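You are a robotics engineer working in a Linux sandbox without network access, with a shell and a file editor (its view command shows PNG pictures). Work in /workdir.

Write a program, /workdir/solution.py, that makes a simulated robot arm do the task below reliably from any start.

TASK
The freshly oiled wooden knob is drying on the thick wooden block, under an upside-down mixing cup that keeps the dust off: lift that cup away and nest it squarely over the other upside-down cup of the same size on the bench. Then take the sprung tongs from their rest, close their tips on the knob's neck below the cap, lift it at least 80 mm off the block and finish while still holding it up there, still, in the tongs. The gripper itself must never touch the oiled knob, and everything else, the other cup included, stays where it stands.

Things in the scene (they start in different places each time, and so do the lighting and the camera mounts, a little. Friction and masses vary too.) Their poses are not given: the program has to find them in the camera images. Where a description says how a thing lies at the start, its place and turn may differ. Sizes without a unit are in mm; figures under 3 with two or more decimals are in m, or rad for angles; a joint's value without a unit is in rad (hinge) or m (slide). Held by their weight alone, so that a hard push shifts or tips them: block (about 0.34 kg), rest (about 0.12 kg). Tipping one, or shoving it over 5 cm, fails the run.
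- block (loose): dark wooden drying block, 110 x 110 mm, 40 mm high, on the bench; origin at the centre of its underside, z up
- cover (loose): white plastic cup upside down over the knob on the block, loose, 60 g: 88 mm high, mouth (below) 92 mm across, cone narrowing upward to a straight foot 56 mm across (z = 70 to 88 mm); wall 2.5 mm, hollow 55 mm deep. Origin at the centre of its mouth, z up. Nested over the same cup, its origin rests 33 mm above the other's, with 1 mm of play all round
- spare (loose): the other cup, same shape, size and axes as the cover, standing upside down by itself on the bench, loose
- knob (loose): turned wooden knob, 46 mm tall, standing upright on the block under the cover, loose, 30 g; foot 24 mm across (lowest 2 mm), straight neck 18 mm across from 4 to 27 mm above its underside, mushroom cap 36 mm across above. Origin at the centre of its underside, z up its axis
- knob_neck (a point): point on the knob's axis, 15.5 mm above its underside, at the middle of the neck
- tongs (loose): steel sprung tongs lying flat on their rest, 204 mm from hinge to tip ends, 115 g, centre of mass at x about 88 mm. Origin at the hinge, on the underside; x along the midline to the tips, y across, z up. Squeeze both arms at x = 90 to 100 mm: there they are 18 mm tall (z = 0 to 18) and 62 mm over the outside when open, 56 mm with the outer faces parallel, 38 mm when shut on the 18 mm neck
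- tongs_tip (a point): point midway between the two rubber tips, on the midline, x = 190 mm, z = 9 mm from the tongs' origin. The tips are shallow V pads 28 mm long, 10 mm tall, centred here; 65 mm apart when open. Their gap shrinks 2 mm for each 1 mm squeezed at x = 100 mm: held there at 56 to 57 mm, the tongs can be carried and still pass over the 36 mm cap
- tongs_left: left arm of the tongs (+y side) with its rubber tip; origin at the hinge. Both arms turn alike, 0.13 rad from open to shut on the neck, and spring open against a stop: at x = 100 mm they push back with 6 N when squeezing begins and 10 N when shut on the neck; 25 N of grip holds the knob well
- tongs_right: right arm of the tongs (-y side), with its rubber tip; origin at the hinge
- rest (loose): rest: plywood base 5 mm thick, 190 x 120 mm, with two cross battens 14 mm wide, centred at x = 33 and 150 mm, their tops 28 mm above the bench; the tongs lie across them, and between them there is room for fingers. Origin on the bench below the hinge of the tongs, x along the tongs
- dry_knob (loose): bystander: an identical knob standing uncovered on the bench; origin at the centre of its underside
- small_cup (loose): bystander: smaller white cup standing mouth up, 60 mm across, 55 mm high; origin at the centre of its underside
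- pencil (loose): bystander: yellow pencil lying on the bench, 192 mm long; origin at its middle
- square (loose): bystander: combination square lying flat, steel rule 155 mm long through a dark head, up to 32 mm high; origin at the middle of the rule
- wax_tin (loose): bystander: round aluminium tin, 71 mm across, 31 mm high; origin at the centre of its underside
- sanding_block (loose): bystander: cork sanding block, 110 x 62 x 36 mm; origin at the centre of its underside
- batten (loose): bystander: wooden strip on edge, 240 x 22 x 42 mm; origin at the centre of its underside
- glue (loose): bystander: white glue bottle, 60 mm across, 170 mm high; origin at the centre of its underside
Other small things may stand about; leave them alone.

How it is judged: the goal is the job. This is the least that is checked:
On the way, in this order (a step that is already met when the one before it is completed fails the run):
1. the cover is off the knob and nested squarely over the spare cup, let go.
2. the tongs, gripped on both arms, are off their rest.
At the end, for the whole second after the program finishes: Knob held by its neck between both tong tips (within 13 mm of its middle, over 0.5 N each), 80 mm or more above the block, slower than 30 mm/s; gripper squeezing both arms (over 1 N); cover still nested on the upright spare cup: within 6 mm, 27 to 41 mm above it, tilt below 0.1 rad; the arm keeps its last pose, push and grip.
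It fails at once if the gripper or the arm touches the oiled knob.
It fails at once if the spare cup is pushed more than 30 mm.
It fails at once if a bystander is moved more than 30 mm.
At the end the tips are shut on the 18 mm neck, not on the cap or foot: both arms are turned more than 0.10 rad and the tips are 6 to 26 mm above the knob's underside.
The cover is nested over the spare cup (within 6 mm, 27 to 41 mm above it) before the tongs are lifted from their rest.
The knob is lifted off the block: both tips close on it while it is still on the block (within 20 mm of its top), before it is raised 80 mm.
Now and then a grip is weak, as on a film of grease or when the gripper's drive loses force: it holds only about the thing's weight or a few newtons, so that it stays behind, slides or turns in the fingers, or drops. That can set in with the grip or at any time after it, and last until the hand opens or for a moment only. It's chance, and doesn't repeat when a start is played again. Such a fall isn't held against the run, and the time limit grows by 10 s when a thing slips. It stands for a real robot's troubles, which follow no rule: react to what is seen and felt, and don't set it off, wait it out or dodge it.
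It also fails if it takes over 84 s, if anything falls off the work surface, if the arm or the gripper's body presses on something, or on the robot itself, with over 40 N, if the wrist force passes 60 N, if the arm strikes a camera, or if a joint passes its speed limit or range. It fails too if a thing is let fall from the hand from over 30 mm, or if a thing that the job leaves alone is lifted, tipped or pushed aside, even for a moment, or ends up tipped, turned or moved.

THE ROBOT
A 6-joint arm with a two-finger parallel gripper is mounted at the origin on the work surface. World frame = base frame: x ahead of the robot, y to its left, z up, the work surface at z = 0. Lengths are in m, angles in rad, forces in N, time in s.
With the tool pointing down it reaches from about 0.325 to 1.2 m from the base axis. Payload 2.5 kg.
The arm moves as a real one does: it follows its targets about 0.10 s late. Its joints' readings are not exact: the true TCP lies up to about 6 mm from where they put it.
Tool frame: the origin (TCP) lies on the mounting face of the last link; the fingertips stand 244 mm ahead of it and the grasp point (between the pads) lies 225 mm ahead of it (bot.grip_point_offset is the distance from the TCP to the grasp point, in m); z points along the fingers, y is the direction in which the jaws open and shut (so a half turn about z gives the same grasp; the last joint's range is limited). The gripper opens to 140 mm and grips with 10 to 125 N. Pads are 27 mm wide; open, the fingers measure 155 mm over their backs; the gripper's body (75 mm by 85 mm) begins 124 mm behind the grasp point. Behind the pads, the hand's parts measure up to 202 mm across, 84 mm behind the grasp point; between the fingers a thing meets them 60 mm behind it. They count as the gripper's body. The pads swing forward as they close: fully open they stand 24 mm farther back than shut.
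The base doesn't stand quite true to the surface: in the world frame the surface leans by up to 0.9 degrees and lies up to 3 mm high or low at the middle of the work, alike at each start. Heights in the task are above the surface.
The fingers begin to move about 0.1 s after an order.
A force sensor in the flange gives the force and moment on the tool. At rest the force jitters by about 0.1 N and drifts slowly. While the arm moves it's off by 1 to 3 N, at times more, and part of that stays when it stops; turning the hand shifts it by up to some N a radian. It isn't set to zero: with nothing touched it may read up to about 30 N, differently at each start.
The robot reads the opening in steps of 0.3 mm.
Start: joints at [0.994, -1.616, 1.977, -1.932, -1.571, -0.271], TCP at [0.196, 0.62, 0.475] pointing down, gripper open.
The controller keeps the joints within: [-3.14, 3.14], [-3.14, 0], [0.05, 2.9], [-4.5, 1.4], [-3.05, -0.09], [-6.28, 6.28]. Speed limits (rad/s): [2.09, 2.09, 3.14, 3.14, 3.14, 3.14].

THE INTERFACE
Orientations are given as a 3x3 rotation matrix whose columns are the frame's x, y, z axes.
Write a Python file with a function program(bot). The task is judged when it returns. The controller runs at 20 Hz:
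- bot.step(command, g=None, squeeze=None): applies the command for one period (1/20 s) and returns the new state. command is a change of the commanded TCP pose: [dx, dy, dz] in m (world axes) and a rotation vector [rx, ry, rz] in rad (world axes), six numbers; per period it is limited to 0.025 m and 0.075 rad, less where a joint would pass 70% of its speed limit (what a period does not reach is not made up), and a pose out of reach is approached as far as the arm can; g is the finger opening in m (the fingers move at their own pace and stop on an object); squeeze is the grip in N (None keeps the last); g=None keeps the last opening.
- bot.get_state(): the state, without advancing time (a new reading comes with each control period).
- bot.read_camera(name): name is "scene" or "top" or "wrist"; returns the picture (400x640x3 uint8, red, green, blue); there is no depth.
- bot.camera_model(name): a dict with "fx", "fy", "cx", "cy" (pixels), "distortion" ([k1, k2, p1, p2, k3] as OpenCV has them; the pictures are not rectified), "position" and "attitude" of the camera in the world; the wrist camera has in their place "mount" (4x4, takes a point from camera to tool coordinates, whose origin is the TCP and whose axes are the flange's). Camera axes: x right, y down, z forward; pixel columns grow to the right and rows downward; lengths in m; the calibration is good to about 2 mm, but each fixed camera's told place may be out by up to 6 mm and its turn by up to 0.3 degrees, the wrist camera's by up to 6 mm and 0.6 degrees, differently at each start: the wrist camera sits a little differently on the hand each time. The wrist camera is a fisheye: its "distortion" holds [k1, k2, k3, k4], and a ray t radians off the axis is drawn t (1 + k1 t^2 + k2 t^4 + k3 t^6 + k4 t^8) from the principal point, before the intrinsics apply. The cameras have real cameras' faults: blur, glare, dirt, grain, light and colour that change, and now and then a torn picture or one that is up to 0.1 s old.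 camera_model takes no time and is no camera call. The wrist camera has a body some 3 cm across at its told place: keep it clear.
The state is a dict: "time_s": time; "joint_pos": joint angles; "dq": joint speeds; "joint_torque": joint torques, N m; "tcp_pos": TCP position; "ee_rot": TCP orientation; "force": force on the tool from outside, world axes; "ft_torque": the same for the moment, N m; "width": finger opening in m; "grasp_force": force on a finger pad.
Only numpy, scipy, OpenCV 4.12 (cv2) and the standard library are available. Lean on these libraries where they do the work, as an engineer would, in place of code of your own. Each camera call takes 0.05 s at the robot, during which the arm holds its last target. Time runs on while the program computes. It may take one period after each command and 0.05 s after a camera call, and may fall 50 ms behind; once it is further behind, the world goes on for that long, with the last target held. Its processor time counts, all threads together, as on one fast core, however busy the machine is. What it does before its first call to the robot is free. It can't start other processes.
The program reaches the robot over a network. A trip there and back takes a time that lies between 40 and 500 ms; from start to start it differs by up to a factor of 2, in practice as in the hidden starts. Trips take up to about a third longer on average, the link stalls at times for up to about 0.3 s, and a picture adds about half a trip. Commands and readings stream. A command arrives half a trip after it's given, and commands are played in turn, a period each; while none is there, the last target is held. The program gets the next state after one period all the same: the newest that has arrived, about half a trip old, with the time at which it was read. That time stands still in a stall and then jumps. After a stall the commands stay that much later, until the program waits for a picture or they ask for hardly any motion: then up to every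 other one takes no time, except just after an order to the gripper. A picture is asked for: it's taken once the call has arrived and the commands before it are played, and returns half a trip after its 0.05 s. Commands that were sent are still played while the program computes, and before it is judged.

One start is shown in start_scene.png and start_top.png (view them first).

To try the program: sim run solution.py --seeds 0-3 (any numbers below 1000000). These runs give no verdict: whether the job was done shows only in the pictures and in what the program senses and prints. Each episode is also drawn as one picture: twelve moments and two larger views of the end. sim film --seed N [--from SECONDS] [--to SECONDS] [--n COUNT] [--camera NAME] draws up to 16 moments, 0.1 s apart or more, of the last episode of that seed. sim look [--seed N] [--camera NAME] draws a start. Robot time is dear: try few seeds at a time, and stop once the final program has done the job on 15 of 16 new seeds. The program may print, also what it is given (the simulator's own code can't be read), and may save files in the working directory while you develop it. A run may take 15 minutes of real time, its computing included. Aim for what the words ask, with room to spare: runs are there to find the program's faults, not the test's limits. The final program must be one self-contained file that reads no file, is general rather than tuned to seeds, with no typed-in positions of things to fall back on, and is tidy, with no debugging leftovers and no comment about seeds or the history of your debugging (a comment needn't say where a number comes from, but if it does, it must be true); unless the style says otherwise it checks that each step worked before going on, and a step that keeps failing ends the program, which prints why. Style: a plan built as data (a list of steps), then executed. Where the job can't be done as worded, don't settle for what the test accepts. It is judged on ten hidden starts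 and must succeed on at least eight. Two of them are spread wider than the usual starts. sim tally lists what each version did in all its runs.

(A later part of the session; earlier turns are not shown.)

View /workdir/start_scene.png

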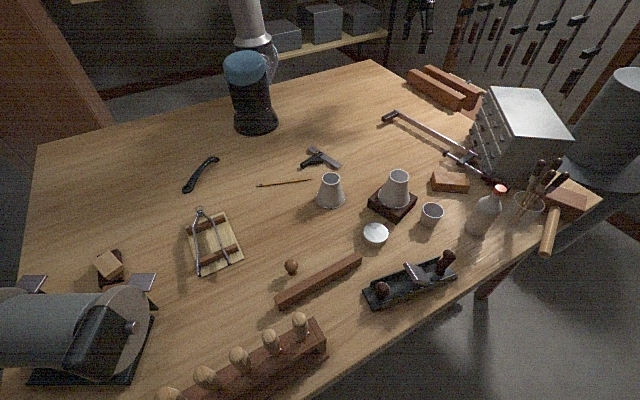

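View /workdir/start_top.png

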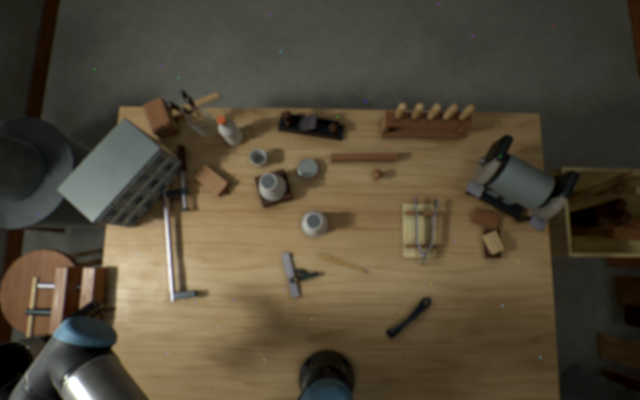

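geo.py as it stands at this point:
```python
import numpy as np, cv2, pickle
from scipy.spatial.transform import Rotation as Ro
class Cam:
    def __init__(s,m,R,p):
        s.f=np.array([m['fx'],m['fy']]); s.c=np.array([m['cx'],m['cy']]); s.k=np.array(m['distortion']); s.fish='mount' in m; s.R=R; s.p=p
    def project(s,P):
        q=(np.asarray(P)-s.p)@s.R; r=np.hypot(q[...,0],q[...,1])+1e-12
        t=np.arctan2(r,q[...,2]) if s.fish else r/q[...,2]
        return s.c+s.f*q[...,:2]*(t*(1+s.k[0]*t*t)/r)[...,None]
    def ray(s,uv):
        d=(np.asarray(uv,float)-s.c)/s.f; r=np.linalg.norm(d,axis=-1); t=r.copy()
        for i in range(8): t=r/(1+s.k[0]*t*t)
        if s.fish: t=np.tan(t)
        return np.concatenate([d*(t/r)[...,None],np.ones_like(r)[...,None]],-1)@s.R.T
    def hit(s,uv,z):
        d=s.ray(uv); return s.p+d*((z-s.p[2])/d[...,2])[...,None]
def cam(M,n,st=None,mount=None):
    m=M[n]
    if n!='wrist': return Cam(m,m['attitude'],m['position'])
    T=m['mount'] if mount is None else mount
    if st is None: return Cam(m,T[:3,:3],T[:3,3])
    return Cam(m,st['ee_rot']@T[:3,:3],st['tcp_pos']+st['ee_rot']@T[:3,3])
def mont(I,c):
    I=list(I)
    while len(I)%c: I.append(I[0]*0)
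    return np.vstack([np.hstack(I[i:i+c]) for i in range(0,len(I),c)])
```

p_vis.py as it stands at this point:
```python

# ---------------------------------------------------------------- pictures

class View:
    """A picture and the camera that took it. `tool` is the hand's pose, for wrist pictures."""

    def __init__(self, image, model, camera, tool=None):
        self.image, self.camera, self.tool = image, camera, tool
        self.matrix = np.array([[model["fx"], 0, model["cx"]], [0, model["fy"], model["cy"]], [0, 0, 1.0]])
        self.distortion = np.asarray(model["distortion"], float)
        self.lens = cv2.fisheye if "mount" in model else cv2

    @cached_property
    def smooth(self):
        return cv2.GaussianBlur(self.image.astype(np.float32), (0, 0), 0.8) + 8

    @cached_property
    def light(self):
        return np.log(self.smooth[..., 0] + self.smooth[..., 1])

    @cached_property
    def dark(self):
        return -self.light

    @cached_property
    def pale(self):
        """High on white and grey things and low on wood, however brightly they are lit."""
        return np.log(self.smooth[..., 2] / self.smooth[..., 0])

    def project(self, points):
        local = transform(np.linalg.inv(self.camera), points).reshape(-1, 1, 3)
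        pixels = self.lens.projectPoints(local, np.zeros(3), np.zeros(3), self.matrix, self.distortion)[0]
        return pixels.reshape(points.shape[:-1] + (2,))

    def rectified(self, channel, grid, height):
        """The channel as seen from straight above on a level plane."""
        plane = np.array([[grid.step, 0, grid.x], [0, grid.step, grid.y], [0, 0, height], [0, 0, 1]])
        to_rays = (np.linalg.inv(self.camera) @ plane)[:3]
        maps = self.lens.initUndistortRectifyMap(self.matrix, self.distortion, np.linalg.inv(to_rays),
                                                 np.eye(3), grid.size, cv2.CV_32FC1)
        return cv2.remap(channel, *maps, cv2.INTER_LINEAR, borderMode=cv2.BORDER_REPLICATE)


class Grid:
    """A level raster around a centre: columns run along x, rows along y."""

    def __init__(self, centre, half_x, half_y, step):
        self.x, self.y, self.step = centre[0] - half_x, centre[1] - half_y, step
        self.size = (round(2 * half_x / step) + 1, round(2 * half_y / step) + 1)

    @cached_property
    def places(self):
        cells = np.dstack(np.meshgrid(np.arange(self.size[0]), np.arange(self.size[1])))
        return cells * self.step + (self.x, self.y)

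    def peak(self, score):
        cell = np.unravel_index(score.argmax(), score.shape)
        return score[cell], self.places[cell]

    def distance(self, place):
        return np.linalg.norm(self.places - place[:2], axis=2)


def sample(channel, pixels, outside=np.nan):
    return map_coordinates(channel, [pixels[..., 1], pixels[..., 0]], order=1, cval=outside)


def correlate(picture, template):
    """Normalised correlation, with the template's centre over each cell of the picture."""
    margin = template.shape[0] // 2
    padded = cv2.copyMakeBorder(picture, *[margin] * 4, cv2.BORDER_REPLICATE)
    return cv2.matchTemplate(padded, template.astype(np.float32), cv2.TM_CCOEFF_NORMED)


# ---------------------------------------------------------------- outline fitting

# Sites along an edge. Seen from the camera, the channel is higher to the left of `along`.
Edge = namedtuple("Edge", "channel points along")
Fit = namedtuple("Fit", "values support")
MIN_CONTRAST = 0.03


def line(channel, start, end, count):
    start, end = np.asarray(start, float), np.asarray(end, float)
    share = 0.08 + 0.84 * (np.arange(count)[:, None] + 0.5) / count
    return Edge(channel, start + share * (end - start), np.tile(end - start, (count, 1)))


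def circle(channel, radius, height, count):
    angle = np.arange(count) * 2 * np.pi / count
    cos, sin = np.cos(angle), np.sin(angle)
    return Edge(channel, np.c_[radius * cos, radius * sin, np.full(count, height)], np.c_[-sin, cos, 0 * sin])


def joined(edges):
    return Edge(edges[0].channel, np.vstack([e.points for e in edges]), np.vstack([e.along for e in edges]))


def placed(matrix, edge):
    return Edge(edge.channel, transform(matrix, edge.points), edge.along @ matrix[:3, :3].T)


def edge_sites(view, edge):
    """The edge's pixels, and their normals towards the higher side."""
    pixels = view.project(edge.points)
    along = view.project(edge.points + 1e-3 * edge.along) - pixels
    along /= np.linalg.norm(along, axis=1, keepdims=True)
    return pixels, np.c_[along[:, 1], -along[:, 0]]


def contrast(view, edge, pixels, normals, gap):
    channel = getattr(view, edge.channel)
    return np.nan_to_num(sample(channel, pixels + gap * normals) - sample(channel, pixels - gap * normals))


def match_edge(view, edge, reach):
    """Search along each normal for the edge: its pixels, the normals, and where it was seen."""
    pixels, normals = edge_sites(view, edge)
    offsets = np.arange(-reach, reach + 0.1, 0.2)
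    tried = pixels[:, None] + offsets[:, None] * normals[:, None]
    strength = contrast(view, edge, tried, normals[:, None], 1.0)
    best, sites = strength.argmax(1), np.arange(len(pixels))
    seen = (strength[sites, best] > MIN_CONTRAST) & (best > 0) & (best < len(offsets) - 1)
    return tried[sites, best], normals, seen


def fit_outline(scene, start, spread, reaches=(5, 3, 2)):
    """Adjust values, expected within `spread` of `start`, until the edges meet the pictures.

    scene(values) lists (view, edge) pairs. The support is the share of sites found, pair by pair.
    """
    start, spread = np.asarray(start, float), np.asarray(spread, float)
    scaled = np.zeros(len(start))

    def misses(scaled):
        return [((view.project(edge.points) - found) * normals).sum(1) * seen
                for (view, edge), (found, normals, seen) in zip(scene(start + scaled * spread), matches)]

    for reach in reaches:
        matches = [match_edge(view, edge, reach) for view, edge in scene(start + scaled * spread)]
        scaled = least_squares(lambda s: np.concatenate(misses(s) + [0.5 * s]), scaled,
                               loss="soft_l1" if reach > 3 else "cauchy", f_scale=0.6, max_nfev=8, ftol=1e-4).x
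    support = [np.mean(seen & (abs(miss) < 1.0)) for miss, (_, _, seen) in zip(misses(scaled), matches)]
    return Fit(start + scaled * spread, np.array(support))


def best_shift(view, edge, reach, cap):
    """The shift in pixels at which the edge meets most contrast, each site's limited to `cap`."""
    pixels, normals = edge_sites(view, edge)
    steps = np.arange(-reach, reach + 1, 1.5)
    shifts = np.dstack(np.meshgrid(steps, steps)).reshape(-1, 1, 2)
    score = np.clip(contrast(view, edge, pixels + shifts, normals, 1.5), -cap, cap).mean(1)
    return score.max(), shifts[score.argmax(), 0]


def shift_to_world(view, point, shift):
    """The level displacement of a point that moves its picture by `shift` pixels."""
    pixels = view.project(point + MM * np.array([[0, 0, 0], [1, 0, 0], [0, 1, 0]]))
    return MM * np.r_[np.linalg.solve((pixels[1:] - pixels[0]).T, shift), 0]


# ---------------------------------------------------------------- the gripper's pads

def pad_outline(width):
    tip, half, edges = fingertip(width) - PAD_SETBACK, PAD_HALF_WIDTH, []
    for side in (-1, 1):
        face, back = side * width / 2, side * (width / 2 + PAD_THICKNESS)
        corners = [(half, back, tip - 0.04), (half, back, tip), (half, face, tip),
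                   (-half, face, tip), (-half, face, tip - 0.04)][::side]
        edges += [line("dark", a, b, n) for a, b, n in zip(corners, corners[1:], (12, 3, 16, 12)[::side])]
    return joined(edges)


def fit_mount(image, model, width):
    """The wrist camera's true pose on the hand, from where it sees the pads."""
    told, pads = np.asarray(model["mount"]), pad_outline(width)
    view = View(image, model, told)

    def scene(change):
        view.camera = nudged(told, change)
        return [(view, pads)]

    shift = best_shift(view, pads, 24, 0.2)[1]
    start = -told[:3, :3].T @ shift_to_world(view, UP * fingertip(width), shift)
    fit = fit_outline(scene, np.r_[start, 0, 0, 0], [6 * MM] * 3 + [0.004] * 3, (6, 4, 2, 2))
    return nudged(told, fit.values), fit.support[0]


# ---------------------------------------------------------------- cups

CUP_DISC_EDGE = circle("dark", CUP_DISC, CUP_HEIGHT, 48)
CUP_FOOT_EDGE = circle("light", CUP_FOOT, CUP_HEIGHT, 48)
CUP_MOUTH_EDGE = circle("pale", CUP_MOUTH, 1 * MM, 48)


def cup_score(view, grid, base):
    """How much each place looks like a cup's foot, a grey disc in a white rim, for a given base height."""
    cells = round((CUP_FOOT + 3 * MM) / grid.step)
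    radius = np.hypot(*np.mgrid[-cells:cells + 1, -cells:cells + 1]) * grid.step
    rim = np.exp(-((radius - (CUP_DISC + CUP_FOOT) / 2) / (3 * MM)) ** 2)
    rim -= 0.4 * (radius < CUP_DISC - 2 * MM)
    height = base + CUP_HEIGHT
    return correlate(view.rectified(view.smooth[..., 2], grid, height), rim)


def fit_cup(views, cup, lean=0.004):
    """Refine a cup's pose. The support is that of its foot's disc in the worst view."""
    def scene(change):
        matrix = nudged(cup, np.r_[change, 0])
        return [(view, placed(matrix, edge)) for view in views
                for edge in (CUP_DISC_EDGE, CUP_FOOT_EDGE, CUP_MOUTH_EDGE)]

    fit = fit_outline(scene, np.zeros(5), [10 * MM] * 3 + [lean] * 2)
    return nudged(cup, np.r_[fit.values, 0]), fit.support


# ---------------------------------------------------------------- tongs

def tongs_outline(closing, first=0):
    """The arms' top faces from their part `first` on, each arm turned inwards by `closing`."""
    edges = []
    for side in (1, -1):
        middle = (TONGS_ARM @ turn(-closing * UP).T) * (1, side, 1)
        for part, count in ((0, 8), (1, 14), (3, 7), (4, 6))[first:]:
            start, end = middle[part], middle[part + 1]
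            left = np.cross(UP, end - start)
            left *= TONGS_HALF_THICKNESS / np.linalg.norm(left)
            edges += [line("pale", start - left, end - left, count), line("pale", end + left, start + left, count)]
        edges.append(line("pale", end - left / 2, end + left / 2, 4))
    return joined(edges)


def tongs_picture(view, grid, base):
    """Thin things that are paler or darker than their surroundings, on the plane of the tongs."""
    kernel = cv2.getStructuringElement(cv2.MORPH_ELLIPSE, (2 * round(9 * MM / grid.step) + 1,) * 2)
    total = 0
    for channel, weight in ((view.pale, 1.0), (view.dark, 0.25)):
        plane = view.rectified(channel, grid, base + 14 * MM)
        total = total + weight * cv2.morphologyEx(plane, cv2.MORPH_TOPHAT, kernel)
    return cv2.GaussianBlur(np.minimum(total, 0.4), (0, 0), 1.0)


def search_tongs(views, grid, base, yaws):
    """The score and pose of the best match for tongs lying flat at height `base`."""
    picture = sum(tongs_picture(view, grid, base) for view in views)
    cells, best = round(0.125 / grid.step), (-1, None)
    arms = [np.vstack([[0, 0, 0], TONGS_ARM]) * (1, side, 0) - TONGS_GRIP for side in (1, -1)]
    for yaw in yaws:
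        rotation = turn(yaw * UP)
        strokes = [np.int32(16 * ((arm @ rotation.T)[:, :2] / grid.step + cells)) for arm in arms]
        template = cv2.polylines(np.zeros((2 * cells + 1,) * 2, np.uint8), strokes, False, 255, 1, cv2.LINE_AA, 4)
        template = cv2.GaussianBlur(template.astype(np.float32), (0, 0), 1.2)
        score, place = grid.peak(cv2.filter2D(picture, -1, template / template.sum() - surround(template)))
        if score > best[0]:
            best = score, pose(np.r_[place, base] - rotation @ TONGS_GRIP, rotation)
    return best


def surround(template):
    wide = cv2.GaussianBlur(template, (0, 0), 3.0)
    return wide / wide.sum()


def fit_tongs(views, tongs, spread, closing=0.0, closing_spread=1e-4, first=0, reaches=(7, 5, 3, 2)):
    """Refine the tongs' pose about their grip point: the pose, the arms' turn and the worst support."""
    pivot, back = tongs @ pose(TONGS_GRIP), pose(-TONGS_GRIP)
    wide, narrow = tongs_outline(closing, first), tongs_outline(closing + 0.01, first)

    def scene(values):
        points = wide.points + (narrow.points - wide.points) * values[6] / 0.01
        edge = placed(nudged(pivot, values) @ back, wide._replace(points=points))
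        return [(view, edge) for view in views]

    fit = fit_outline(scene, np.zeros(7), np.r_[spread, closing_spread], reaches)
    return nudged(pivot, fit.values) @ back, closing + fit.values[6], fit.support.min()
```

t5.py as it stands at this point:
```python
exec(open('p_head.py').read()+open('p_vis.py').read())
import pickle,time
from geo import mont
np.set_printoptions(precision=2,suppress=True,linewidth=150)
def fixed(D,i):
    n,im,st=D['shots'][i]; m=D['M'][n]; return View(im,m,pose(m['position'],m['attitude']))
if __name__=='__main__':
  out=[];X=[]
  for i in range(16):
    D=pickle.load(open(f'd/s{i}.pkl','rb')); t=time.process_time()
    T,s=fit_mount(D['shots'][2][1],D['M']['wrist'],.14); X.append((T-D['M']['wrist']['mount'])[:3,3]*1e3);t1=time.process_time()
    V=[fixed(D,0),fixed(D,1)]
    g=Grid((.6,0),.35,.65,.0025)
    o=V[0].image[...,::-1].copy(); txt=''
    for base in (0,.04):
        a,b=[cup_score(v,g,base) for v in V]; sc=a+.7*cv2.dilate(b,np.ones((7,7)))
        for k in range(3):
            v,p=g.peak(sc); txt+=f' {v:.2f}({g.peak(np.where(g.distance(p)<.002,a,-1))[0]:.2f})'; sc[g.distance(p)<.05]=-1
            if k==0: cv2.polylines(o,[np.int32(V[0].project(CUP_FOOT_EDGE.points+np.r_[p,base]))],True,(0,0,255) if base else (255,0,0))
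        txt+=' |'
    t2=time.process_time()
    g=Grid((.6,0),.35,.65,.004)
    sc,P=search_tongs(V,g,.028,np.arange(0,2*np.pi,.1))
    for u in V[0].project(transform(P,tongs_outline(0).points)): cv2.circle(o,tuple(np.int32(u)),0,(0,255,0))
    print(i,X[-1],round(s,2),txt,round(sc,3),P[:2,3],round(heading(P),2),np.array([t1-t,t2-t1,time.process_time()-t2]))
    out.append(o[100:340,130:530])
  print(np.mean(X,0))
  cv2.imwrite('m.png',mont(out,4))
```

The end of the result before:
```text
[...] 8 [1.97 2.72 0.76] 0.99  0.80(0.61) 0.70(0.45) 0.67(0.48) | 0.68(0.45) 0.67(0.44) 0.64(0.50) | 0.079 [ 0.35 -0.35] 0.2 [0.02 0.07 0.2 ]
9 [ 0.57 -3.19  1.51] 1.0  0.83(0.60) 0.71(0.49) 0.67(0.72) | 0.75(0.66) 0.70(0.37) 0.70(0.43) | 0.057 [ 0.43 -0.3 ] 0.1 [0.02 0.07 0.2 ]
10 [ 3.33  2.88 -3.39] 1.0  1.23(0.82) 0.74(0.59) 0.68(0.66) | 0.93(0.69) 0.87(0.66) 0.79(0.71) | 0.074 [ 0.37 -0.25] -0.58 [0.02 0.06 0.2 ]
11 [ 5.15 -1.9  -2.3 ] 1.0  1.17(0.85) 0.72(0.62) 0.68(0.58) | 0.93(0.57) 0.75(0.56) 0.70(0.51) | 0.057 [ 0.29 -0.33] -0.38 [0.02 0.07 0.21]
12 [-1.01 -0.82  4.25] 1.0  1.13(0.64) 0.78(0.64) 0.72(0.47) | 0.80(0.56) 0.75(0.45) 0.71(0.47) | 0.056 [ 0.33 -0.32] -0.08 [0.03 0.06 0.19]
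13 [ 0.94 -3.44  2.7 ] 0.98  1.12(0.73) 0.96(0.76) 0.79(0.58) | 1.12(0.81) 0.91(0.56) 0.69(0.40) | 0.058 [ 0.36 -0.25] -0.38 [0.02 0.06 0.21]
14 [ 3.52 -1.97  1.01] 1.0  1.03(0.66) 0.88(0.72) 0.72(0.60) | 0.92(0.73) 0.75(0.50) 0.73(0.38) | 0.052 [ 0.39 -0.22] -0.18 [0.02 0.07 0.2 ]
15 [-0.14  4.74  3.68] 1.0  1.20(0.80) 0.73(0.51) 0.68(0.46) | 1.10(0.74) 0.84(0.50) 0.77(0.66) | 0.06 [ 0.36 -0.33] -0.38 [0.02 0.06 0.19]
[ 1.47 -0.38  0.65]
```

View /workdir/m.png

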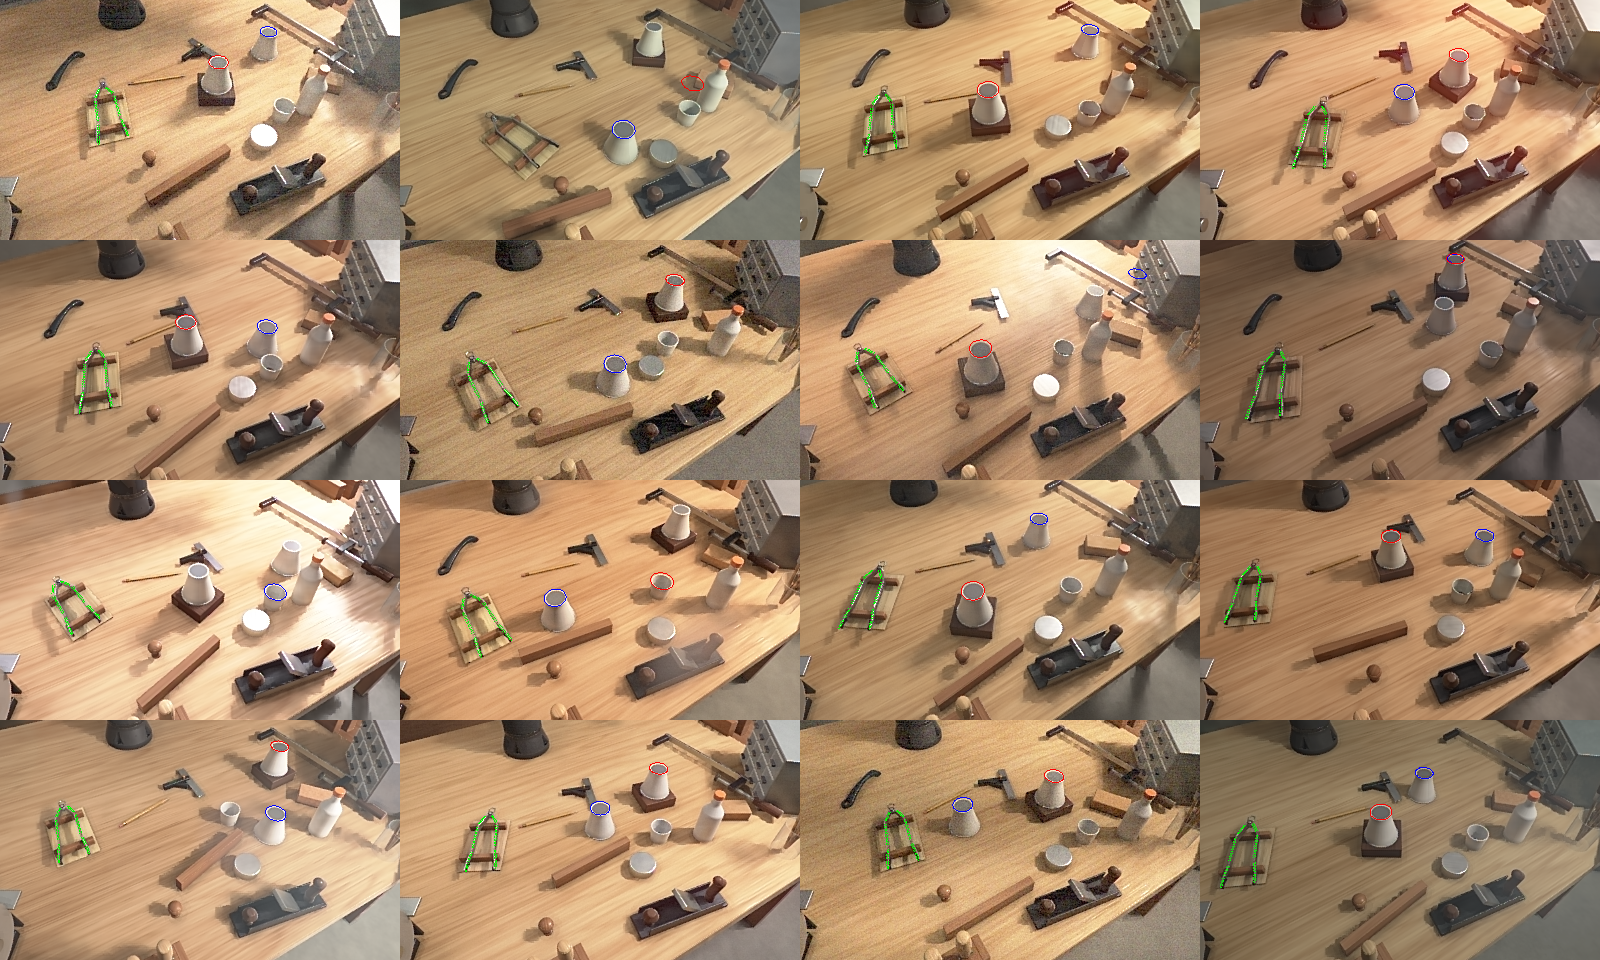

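```bash
cd /workdir; python3 - <<'E'
s=open('p_vis.py').read()
a=s.index('def correlate'); b=s.index('# ---------------------------------------------------------------- outline')
s=s[:a]+'''def ring_score(view, grid, channel, radius, height):
    """For each place, from -1 to 1: how well a level circle there is an edge with the channel higher inside."""
    plane = view.rectified(channel, grid, height)
    slope = np.dstack([cv2.Sobel(plane, -1, 1, 0), cv2.Sobel(plane, -1, 0, 1)]) / 8
    slope /= np.sqrt(slope[..., :1] ** 2 + slope[..., 1:] ** 2 + 0.01 ** 2)
    cells = int(radius / grid.step) + 2
    y, x = np.mgrid[-cells:cells + 1, -cells:cells + 1].astype(np.float32)
    distance = np.hypot(x, y) + 1e-6
    ring = np.clip(1 - abs(distance - radius / grid.step), 0, 1)
    ring /= ring.sum() * distance
    return -cv2.filter2D(slope[..., 0], -1, ring * x) - cv2.filter2D(slope[..., 1], -1, ring * y)


def band_mean(view, grid, channel, inner, outer, height):
    """For each place, the channel's mean between two level circles around it."""
    cells = int(outer / grid.step) + 1
    distance = np.hypot(*np.mgrid[-cells:cells + 1, -cells:cells + 1]) * grid.step
    band = np.float32((distance >= inner) & (distance <= outer))
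    return cv2.filter2D(view.rectified(channel, grid, height), -1, band / band.sum())


'''+s[b:]
a=s.index('def cup_score'); b=s.index('def fit_cup')
s=s[:a]+'''def cup_score(view, grid, base):
    """How much each place looks like an upside-down cup with its mouth at height `base`."""
    return (ring_score(view, grid, view.dark, CUP_DISC - 1 * MM, base + CUP_HEIGHT)
            + 0.5 * ring_score(view, grid, view.pale, CUP_MOUTH, base)
            + 0.5 * band_mean(view, grid, view.whitish, 0, 36 * MM, base + 30 * MM))


def block_score(view, grid):
    return band_mean(view, grid, view.darkish, CUP_MOUTH + 3 * MM, CUP_MOUTH + 10 * MM, BLOCK_HEIGHT)


'''+s[b:]
s=s.replace('''    def project(self''','''    def above_bench(self, channel):
        """The channel less its value on the bare bench, which fills most of the picture's middle."""
        rows, columns = channel.shape
        return channel - np.median(channel[rows // 4:-rows // 4:4, columns // 4:-columns // 4:4])

    @cached_property
    def whitish(self):
        return np.clip(self.above_bench(self.pale) / 0.25, 0, 1)

    @cached_property
    def darkish(self):
        return np.clip(self.above_bench(self.dark) / 0.8, 0, 1)

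    def project(self''')
open('p_vis.py','w').write(s)
s=open('t5.py').read()
s=s.replace("sc=a+.7*cv2.dilate(b,np.ones((7,7)))","k5=np.ones((7,7)); b=b+(block_score(V[1],g) if base else -.5*block_score(V[1],g))*.5;a=a+(block_score(V[0],g)*.5 if base else 0); sc=a+cv2.dilate(b,k5)")
s=s.replace("    out.append(","    cv2.imwrite(f'd/tp{i}.png',np.hstack([tongs_picture(v,g,.028) for v in V])*600)\n    out.append(")
open('t5.py','w').write(s)
E
python3 t5.py; python3 -c "
from geo import *
cv2.imwrite('m2.png',mont([cv2.imread(f'd/tp{i}.png') for i in (1,0,6,9,14,15)],3))"
```

View /workdir/m.png

View /workdir/m2.png

```text
0 [ 3.81 -1.97  1.49] 0.84  3.28(1.61) 2.88(1.18) 2.28(1.21) | 3.58(1.82) 3.17(1.29) 2.99(1.32) | 0.063 [ 0.37 -0.2 ] -0.18 [0.03 0.28 0.2 ]
1 [2.91 3.57 0.88] 0.98  3.62(1.80) 2.54(1.65) 2.51(1.11) | 3.96(2.07) 3.32(1.43) 3.19(1.32) | 0.034 [ 0.74 -0.54] 0.0 [0.02 0.25 0.2 ]
2 [ 4.73 -1.72 -1.34] 1.0  3.29(1.44) 2.82(1.11) 2.13(0.74) | 4.28(2.09) 3.23(1.51) 3.19(1.27) | 0.061 [ 0.38 -0.28] -0.28 [0.02 0.25 0.19]
3 [ 0.01 -0.86  2.41] 1.0  3.42(1.55) 2.56(0.86) 2.45(1.32) | 3.68(1.79) 3.19(1.30) 3.18(1.48) | 0.065 [ 0.48 -0.19] -0.48 [0.02 0.26 0.2 ]
4 [-0.53 -1.14 -4.63] 0.99  3.61(1.69) 3.00(1.18) 2.43(1.18) | 4.08(1.93) 3.39(1.60) 3.17(1.50) | 0.07 [ 0.42 -0.23] -0.28 [0.02 0.25 0.2 ]
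5 [-3.62 -2.26 -2.33] 1.0  3.66(1.76) 2.50(1.02) 2.47(1.56) | 3.95(2.11) 3.29(1.51) 3.19(1.46) | 0.065 [ 0.46 -0.31] 0.1 [0.02 0.26 0.2 ]
6 [ 1.03 -2.04  4.48] 1.0  2.96(1.06) 2.73(1.17) 2.26(1.34) | 4.24(2.01) 2.98(1.01) 2.77(1.33) | 0.061 [ 0.38 -0.32] 0.1 [0.02 0.26 0.19]
7 [0.8  1.3  1.28] 1.0  3.61(1.67) 2.90(1.20) 2.34(1.54) | 3.77(1.82) 3.23(1.23) 3.08(1.16) | 0.066 [ 0.42 -0.29] -0.48 [0.02 0.25 0.18]
8 [1.97 2.72 0.76] 0.99  3.03(1.17) 2.68(0.90) 2.27(0.94) | 3.80(1.59) 3.22(1.50) 3.00(1.09) | 0.079 [ 0.35 -0.35] 0.2 [0.02 0.25 0.2 ]
9 [ 0.57 -3.19  1.51] 1.0  3.25(1.56) 2.33(1.03) 2.33(1.15) | 3.08(1.60) 2.90(1.11) 2.88(1.01) | 0.057 [ 0.43 -0.3 ] 0.1 [0.02 0.25 0.19]
10 [ 3.33  2.88 -3.39] 1.0  3.73(1.81) 2.73(1.04) 2.24(1.18) | 4.15(2.06) 3.20(1.37) 3.20(1.54) | 0.074 [ 0.37 -0.25] -0.58 [0.02 0.26 0.21]
11 [ 5.15 -1.9  -2.3 ] 1.0  3.50(1.82) 2.38(1.17) 2.29(1.18) | 3.77(2.05) 2.70(1.63) 2.68(1.23) | 0.057 [ 0.29 -0.33] -0.38 [0.02 0.27 0.21]
12 [-1.01 -0.82  4.25] 1.0  3.68(1.78) 2.57(1.34) 2.50(1.17) | 3.60(1.98) 3.15(1.38) 3.05(1.28) | 0.056 [ 0.33 -0.32] -0.08 [0.02 0.26 0.19]
13 [ 0.94 -3.44  2.7 ] 0.98  3.73(1.82) 2.80(1.72) 2.44(1.04) | 3.88(2.11) 3.18(1.37) 3.14(1.54) | 0.058 [ 0.36 -0.25] -0.38 [0.02 0.25 0.21]
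14 [ 3.52 -1.97  1.01] 1.0  3.68(1.78) 2.44(1.34) 2.32(1.53) | 3.66(2.10) 3.14(1.49) 3.14(1.10) | 0.052 [ 0.39 -0.22] -0.18 [0.02 0.27 0.21]
15 [-0.14  4.74  3.68] 1.0  3.74(1.83) 2.68(0.95) 2.44(1.27) | 4.19(2.01) 3.04(1.27) 2.97(1.18) | 0.06 [ 0.36 -0.33] -0.38 [0.02 0.26 0.2 ]
[ 1.47 -0.38  0.65]
[ WARN:0@0.717] global loadsave.cpp:1063 imwrite_ Unsupported depth image for selected encoder is fallbacked to CV_8U.
```

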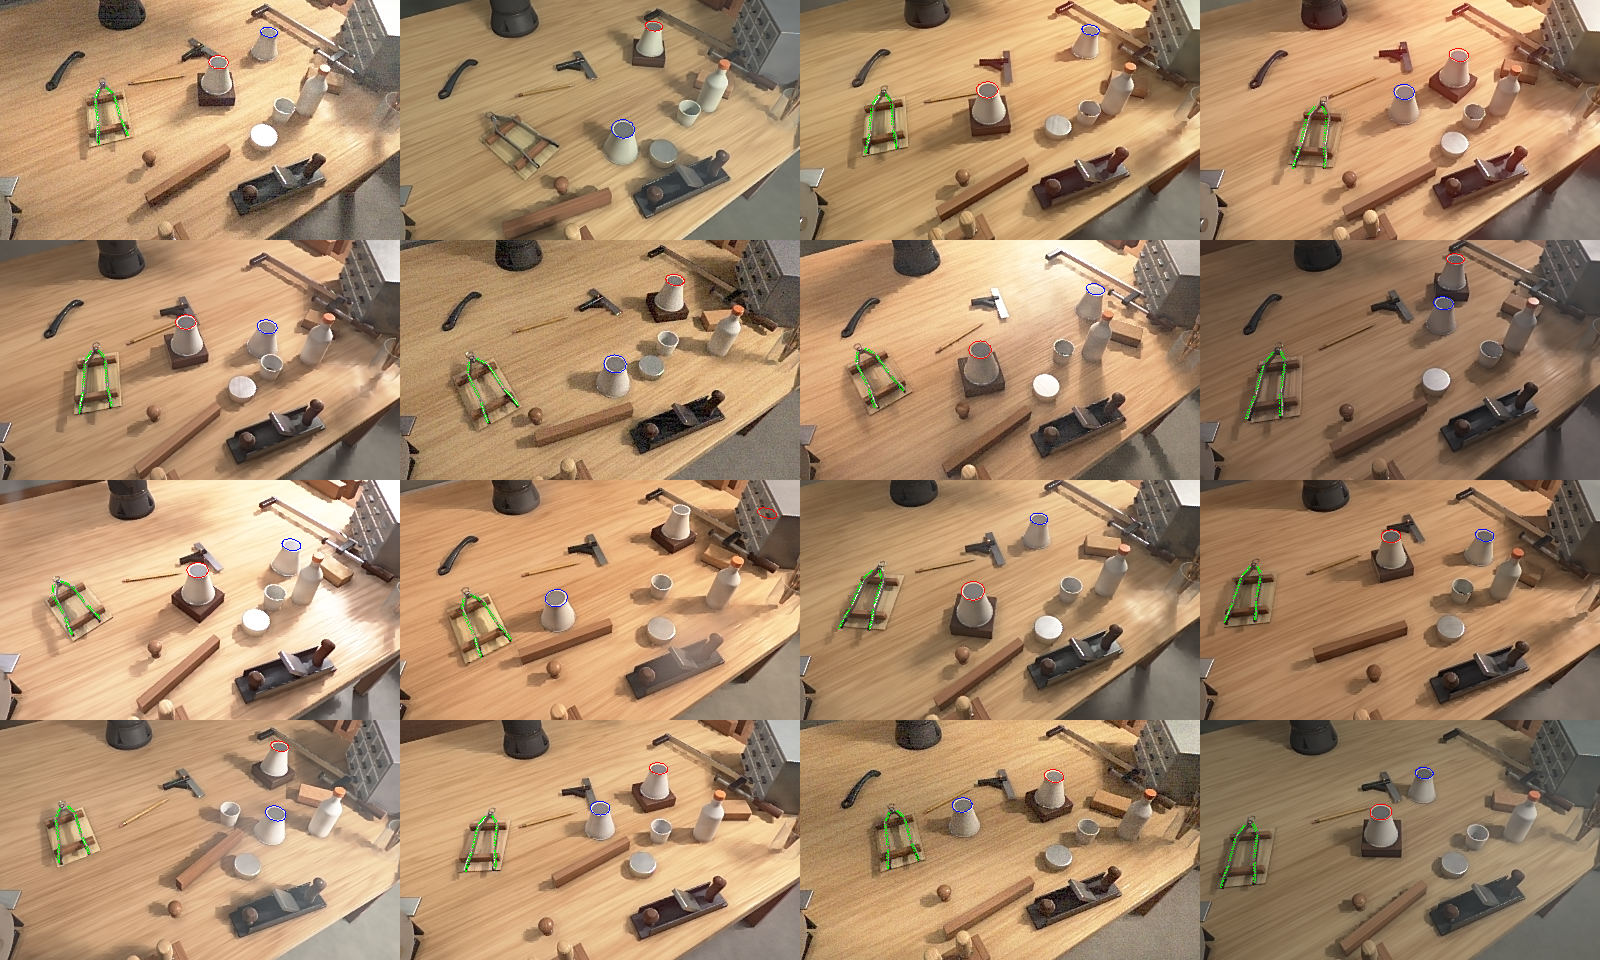

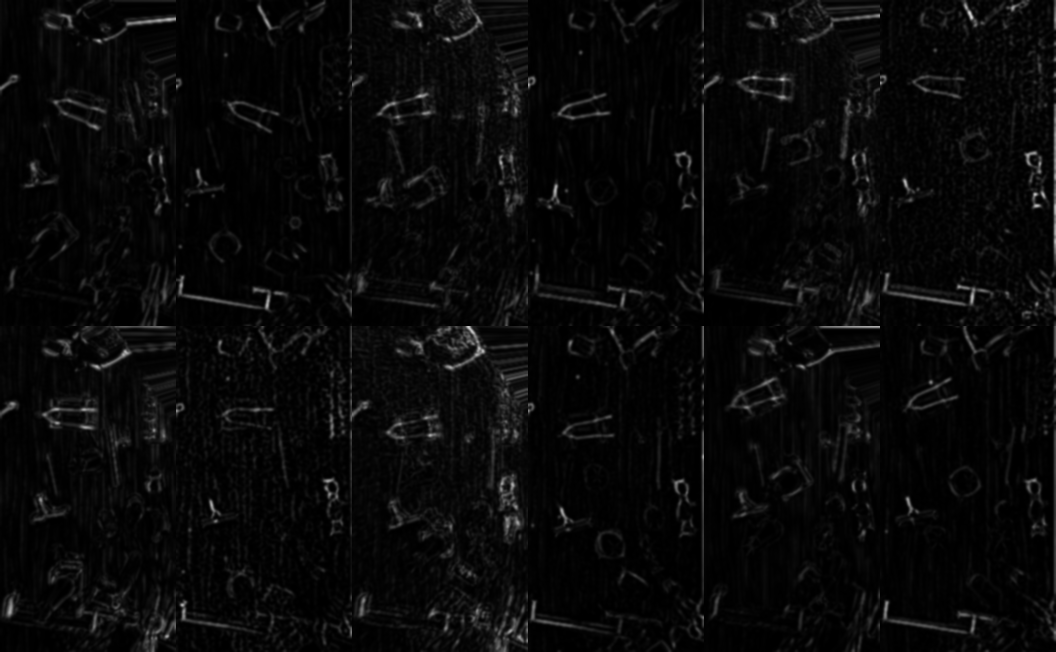

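```bash
cd /workdir; python3 - <<'E'
s=open('p_vis.py').read()
s=s.replace("cv2.INTER_LINEAR, borderMode=cv2.BORDER_REPLICATE)","cv2.INTER_LINEAR, borderValue=float(channel.mean()))")
s=s.replace("view.whitish, 0, 36","view.whitish * (1 - view.darkish), 0, 36")
s=s.replace("band_mean(view, grid, view.darkish, CUP_MOUTH + 3 * MM, CUP_MOUTH + 10 * MM, BLOCK_HEIGHT)","""(band_mean(view, grid, view.darkish, CUP_MOUTH + 3 * MM, CUP_MOUTH + 10 * MM, BLOCK_HEIGHT)
            - band_mean(view, grid, view.darkish, 85 * MM, 100 * MM, 0))""")
s=s.replace("np.minimum(total, 0.4)","np.tanh(total / 0.12)")
a=s.index('def search_tongs'); b=s.index('def fit_tongs')
s=s[:a]+'''def search_tongs(views, grid, base, yaws):
    """For each place of the grip point: the best match for tongs lying flat at height `base`, and its yaw."""
    pictures = [tongs_picture(view, grid, base) for view in views]
    cells, scores = round(0.125 / grid.step), []
    for yaw in yaws:
        arms = []
        for side in (1, -1):
            arm = (np.vstack([[0, 0, 0], TONGS_ARM]) * (1, side, 0) - TONGS_GRIP) @ turn(yaw * UP).T
            stroke = cv2.polylines(np.zeros((2 * cells + 1,) * 2, np.uint8),
                                   [np.int32(16 * (arm[:, :2] / grid.step + cells))], False, 255, 1, cv2.LINE_AA, 4)
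            near, far = (cv2.GaussianBlur(np.float32(stroke), (0, 0), blur) for blur in (1.0, 3.0))
            arms.append(near / near.sum() - far / far.sum())
        scores.append(agreed([np.minimum(*(cv2.filter2D(p, -1, arm) for arm in arms)) for p in pictures], grid))
    return np.max(scores, 0), yaws[np.argmax(scores, 0)]


'''+s[b:]
s=s.replace('''def ring_score''','''def agreed(scores, grid):
    """Several cameras' scores summed, allowing for a few mm of disagreement between them."""
    slack = np.ones((2 * round(7 * MM / grid.step) + 1,) * 2, np.uint8)
    return scores[0] + sum(cv2.dilate(score, slack) for score in scores[1:])


def ring_score''',1)
open('p_vis.py','w').write(s)
s=open('t5.py').read()
s=s.replace("sc,P=search_tongs(V,g,.028,np.arange(0,2*np.pi,.1))","""S,Y=search_tongs(V,g,.028,np.arange(0,2*np.pi,.1)); sc,p=g.peak(S); R=turn(UP*Y.flat[S.argmax()]); P=pose(np.r_[p,.028]-R@TONGS_GRIP,R); S[g.distance(p)<.1]=0; txt+=f' T2 {S.max():.3f}'""")
s=s.replace("(block_score(V[1],g) if base else -.5*block_score(V[1],g))*.5","(block_score(V[1],g) if base else -block_score(V[1],g))*.5")
s=s.replace("print(i,X[-1],round(s,2),","print(i,")
open('t5.py','w').write(s)
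E
python3 t5.py
```

View /workdir/m.png

```text
0  3.23(1.55) 2.74(1.07) 2.25(1.20) | 3.37(1.66) 2.41(0.63) 2.21(1.06) | T2 0.149 0.354 [ 0.36 -0.2 ] -0.18 [0.02 0.27 0.75]
1  3.51(1.74) 2.43(1.63) 2.38(1.04) | 3.70(1.99) 2.69(0.90) 2.21(0.90) | T2 0.101 0.361 [ 0.47 -0.24] 0.4 [0.02 0.26 0.74]
2  3.24(1.42) 2.51(0.98) 2.01(0.68) | 3.93(1.88) 2.34(0.53) 2.08(0.82) | T2 0.122 0.314 [ 0.38 -0.27] -0.28 [0.02 0.26 0.75]
3  3.30(1.49) 2.45(0.79) 2.39(1.31) | 3.52(1.70) 2.51(0.59) 1.84(1.10) | T2 0.115 0.347 [ 0.48 -0.19] -0.48 [0.02 0.3  0.82]
4  3.50(1.60) 2.74(1.03) 2.01(0.74) | 3.78(1.75) 2.53(0.61) 2.35(1.27) | T2 0.144 0.369 [ 0.42 -0.23] -0.28 [0.02 0.29 0.8 ]
5  3.55(1.68) 2.44(1.52) 2.36(0.94) | 3.62(1.92) 2.54(0.65) 2.47(1.13) | T2 0.101 0.362 [ 0.46 -0.31] 0.1 [0.02 0.31 0.81]
6  2.85(0.97) 2.27(0.96) 1.88(0.57) | 3.73(1.71) 2.85(0.93) 1.91(0.65) | T2 0.163 0.335 [ 0.39 -0.32] 0.1 [0.02 0.29 0.82]
7  3.48(1.57) 2.74(1.10) 2.32(1.45) | 3.55(1.68) 3.01(1.11) 2.20(1.37) | T2 0.127 0.366 [ 0.43 -0.29] -0.48 [0.02 0.3  0.82]
8  3.00(1.14) 2.49(0.84) 2.12(0.88) | 3.59(1.48) 2.23(0.36) 1.94(0.73) | T2 0.120 0.401 [ 0.36 -0.35] 0.2 [0.02 0.29 0.81]
9  3.16(1.46) 1.93(1.00) 1.87(0.78) | 2.55(0.79) 2.40(1.57) 1.90(0.60) | T2 0.125 0.274 [ 0.42 -0.3 ] 0.1 [0.02 0.29 0.84]
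10  3.61(1.74) 2.42(0.89) 2.28(1.36) | 3.83(1.85) 2.45(0.55) 2.21(1.69) | T2 0.144 0.4 [ 0.37 -0.25] -0.58 [0.02 0.3  0.82]
11  3.36(1.72) 2.14(1.15) 2.08(0.92) | 3.42(1.85) 2.24(1.26) 2.21(0.94) | T2 0.113 0.323 [ 0.3  -0.33] -0.38 [0.02 0.29 0.86]
12  3.67(1.77) 2.23(0.71) 2.17(0.94) | 3.31(1.87) 2.37(0.50) 2.07(0.92) | T2 0.094 0.332 [ 0.34 -0.32] -0.08 [0.02 0.31 0.85]
13  3.60(1.73) 2.62(1.63) 2.24(0.95) | 3.63(1.96) 2.52(1.54) 2.42(0.55) | T2 0.119 0.326 [ 0.36 -0.25] -0.38 [0.02 0.31 0.85]
14  3.50(1.69) 2.50(1.33) 2.20(1.44) | 3.36(1.93) 2.89(0.95) 2.57(1.27) | T2 0.109 0.303 [ 0.39 -0.22] -0.18 [0.02 0.3  0.8 ]
15  3.63(1.80) 2.50(0.89) 2.27(0.81) | 3.95(1.90) 2.59(0.68) 2.03(1.10) | T2 0.095 0.366 [ 0.37 -0.33] -0.38 [0.02 0.28 0.77]
[ 1.47 -0.38  0.65]
[ WARN:0@1.255] global loadsave.cpp:1063 imwrite_ Unsupported depth image for selected encoder is fallbacked to CV_8U.
```

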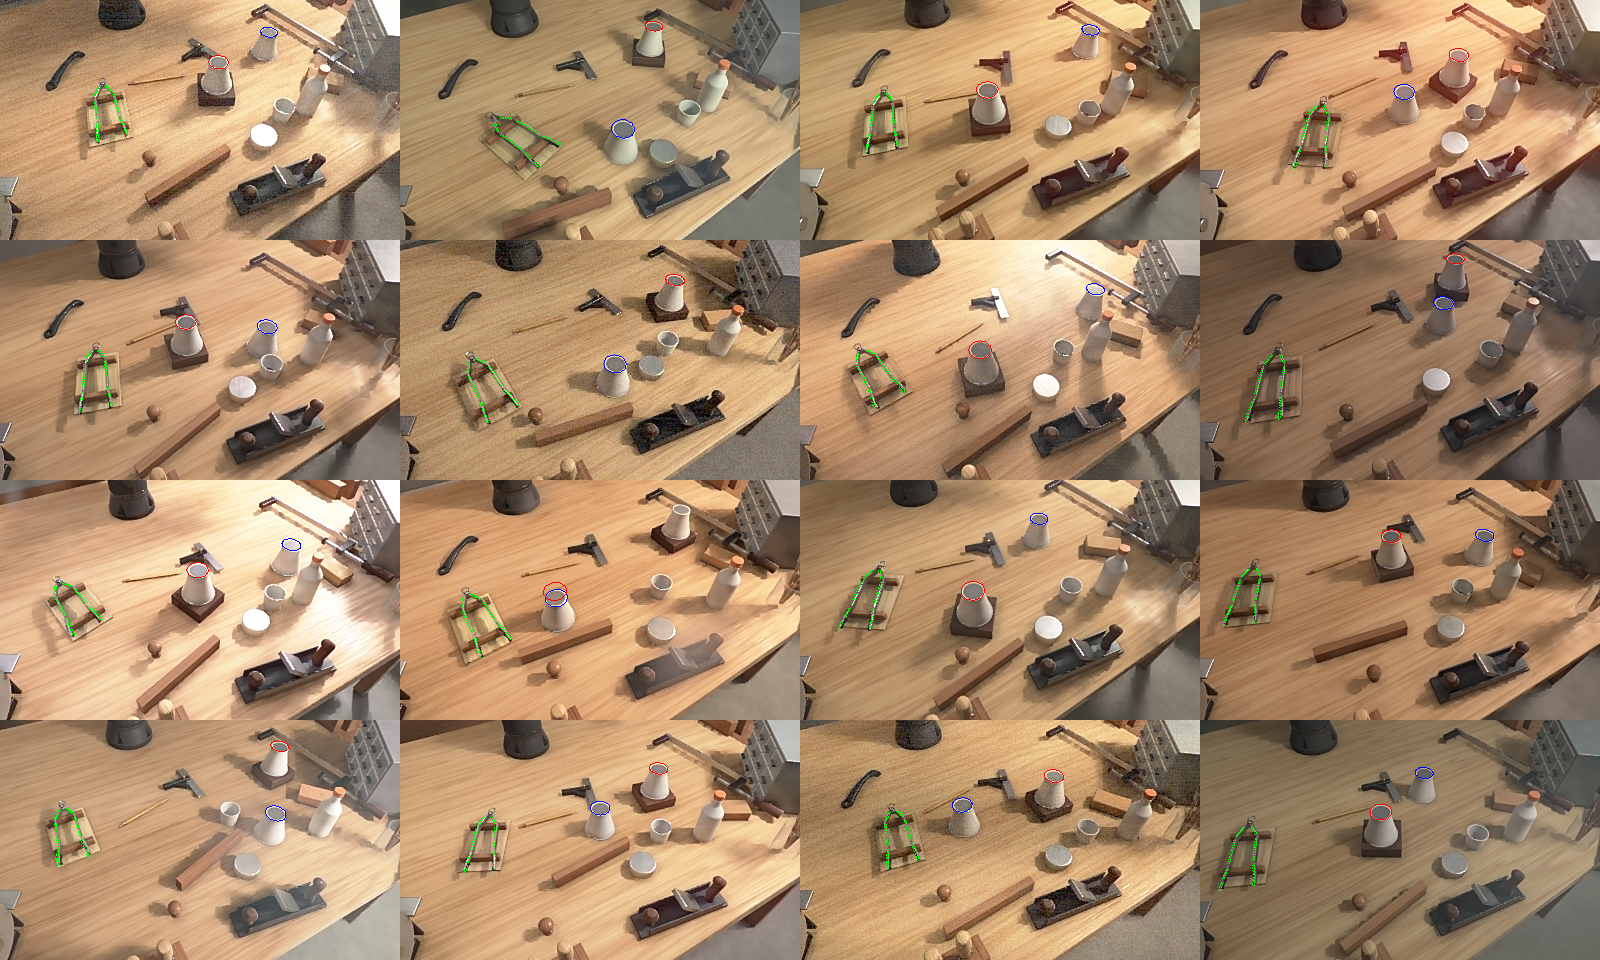

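```bash
cd /workdir; cat > t6.py <<'E'
from t5 import *
import t5
D=pickle.load(open('d/probe3.pkl','rb')); M=D['M']['wrist']; S=D['shots'][1:8]; T=pickle.load(open('d/T1.pkl','rb'))
Tf=fit_mount(D['shots'][0][1],M,.14)[0]
def V(T): return [View(im,M,pose(st['tcp_pos'],st['ee_rot'])@T) for n,im,st in S]
P0=pose([.467,-.2472,.03],turn(UP*.3815))
Vs=V(T)
P,c,s=fit_tongs(Vs,P0,[.01]*3+[.02,.02,.05]); print(P[:3,3]*1e3,Rotation.from_matrix(P[:3,:3]).as_rotvec()*1e3,s)
A0=TONGS_ARM.copy()
def scene(v):
    A=A0+v[:18].reshape(6,3); t5.TONGS_ARM=A; t5.TONGS_HALF_THICKNESS=.002+v[18]
    e=tongs_outline(0)
    return [(w,placed(nudged(P,v[19:25]),e._replace(points=e.points+np.r_[v[25+2*i:27+2*i],0]))) for i,w in enumerate(Vs)]
sp=np.array([[1e-5,2,1e-5],[2,2,1e-5],[1e-5,2,1e-5],[1e-5,2,3],[1e-5,2,3],[.1,2,3]]).ravel()*1e-3
f=fit_outline(scene,np.zeros(25+14),np.r_[sp,1e-3,[.005]*3,[.02]*3,[.0004]*14],(3,2,2))
print((A0+f.values[:18].reshape(6,3))*1e3,f.values[18:]*1e3,f.support)
scene(f.values)
for TT in (T,Tf):
  for w in V(TT)[:7]:
    t=time.process_time();Q,c,s=fit_tongs([w],P0,[.01]*3+[.01,.01,.05]); print(transform(Q,TONGS_GRIP)*1e3,Rotation.from_matrix(Q[:3,:3]).as_rotvec()*1e3,round(s,2),round(time.process_time()-t,3))
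  print()
E
python3 t6.py
```

```text
[ 465.83 -247.6    31.35] [-29.15   2.23 381.32] 0.6148648648648649
[[  8.     7.27  18.  ]
 [ 49.34  27.48  18.  ]
 [140.    30.41  18.  ]
 [141.    30.64  16.55]
 [177.    36.95  15.39]
 [203.52  38.69  14.41]] [ 0.47 -0.69 -0.21  1.64 -0.05 17.66  2.48  0.01 -0.12  0.09  0.02 -0.11  0.29  0.76 -0.56 -0.31  0.05 -0.25  0.43  0.27 -0.2 ] [0.94 0.91 0.93 0.91 0.93 0.96 0.93]
[ 553.34 -212.12   30.25] [ -3.45  26.34 382.38] 0.94 0.079
[ 553.23 -212.16   30.15] [-11.06  26.99 383.19] 0.89 0.081
[ 551.35 -210.33   27.11] [-13.19  34.9  391.15] 0.98 0.066
[ 554.12 -214.13   28.47] [-59.84  37.42 373.01] 0.95 0.047
[ 552.88 -212.81   30.22] [-41.45   5.48 384.5 ] 0.95 0.022
[ 552.8  -212.08   30.57] [-20.75  20.54 384.46] 0.95 0.023
[ 553.77 -212.1    30.29] [ -9.45  37.73 383.93] 0.95 0.026

[ 551.43 -212.89   31.01] [ -4.61  30.18 376.03] 0.93 0.02
[ 551.76 -212.53   31.04] [-12.75  33.68 377.27] 0.9 0.02
[ 549.84 -211.21   27.84] [-15.51  43.94 389.42] 0.97 0.02
[ 552.44 -214.1    29.33] [-60.56  39.   365.15] 0.95 0.02
[ 551.19 -213.25   30.41] [-41.79  10.39 378.  ] 0.94 0.02
[ 553.25 -213.47   30.96] [-31.4   16.38 378.53] 0.95 0.02
[ 552.79 -210.32   31.32] [ -8.79  38.42 377.76] 0.95 0.021
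```

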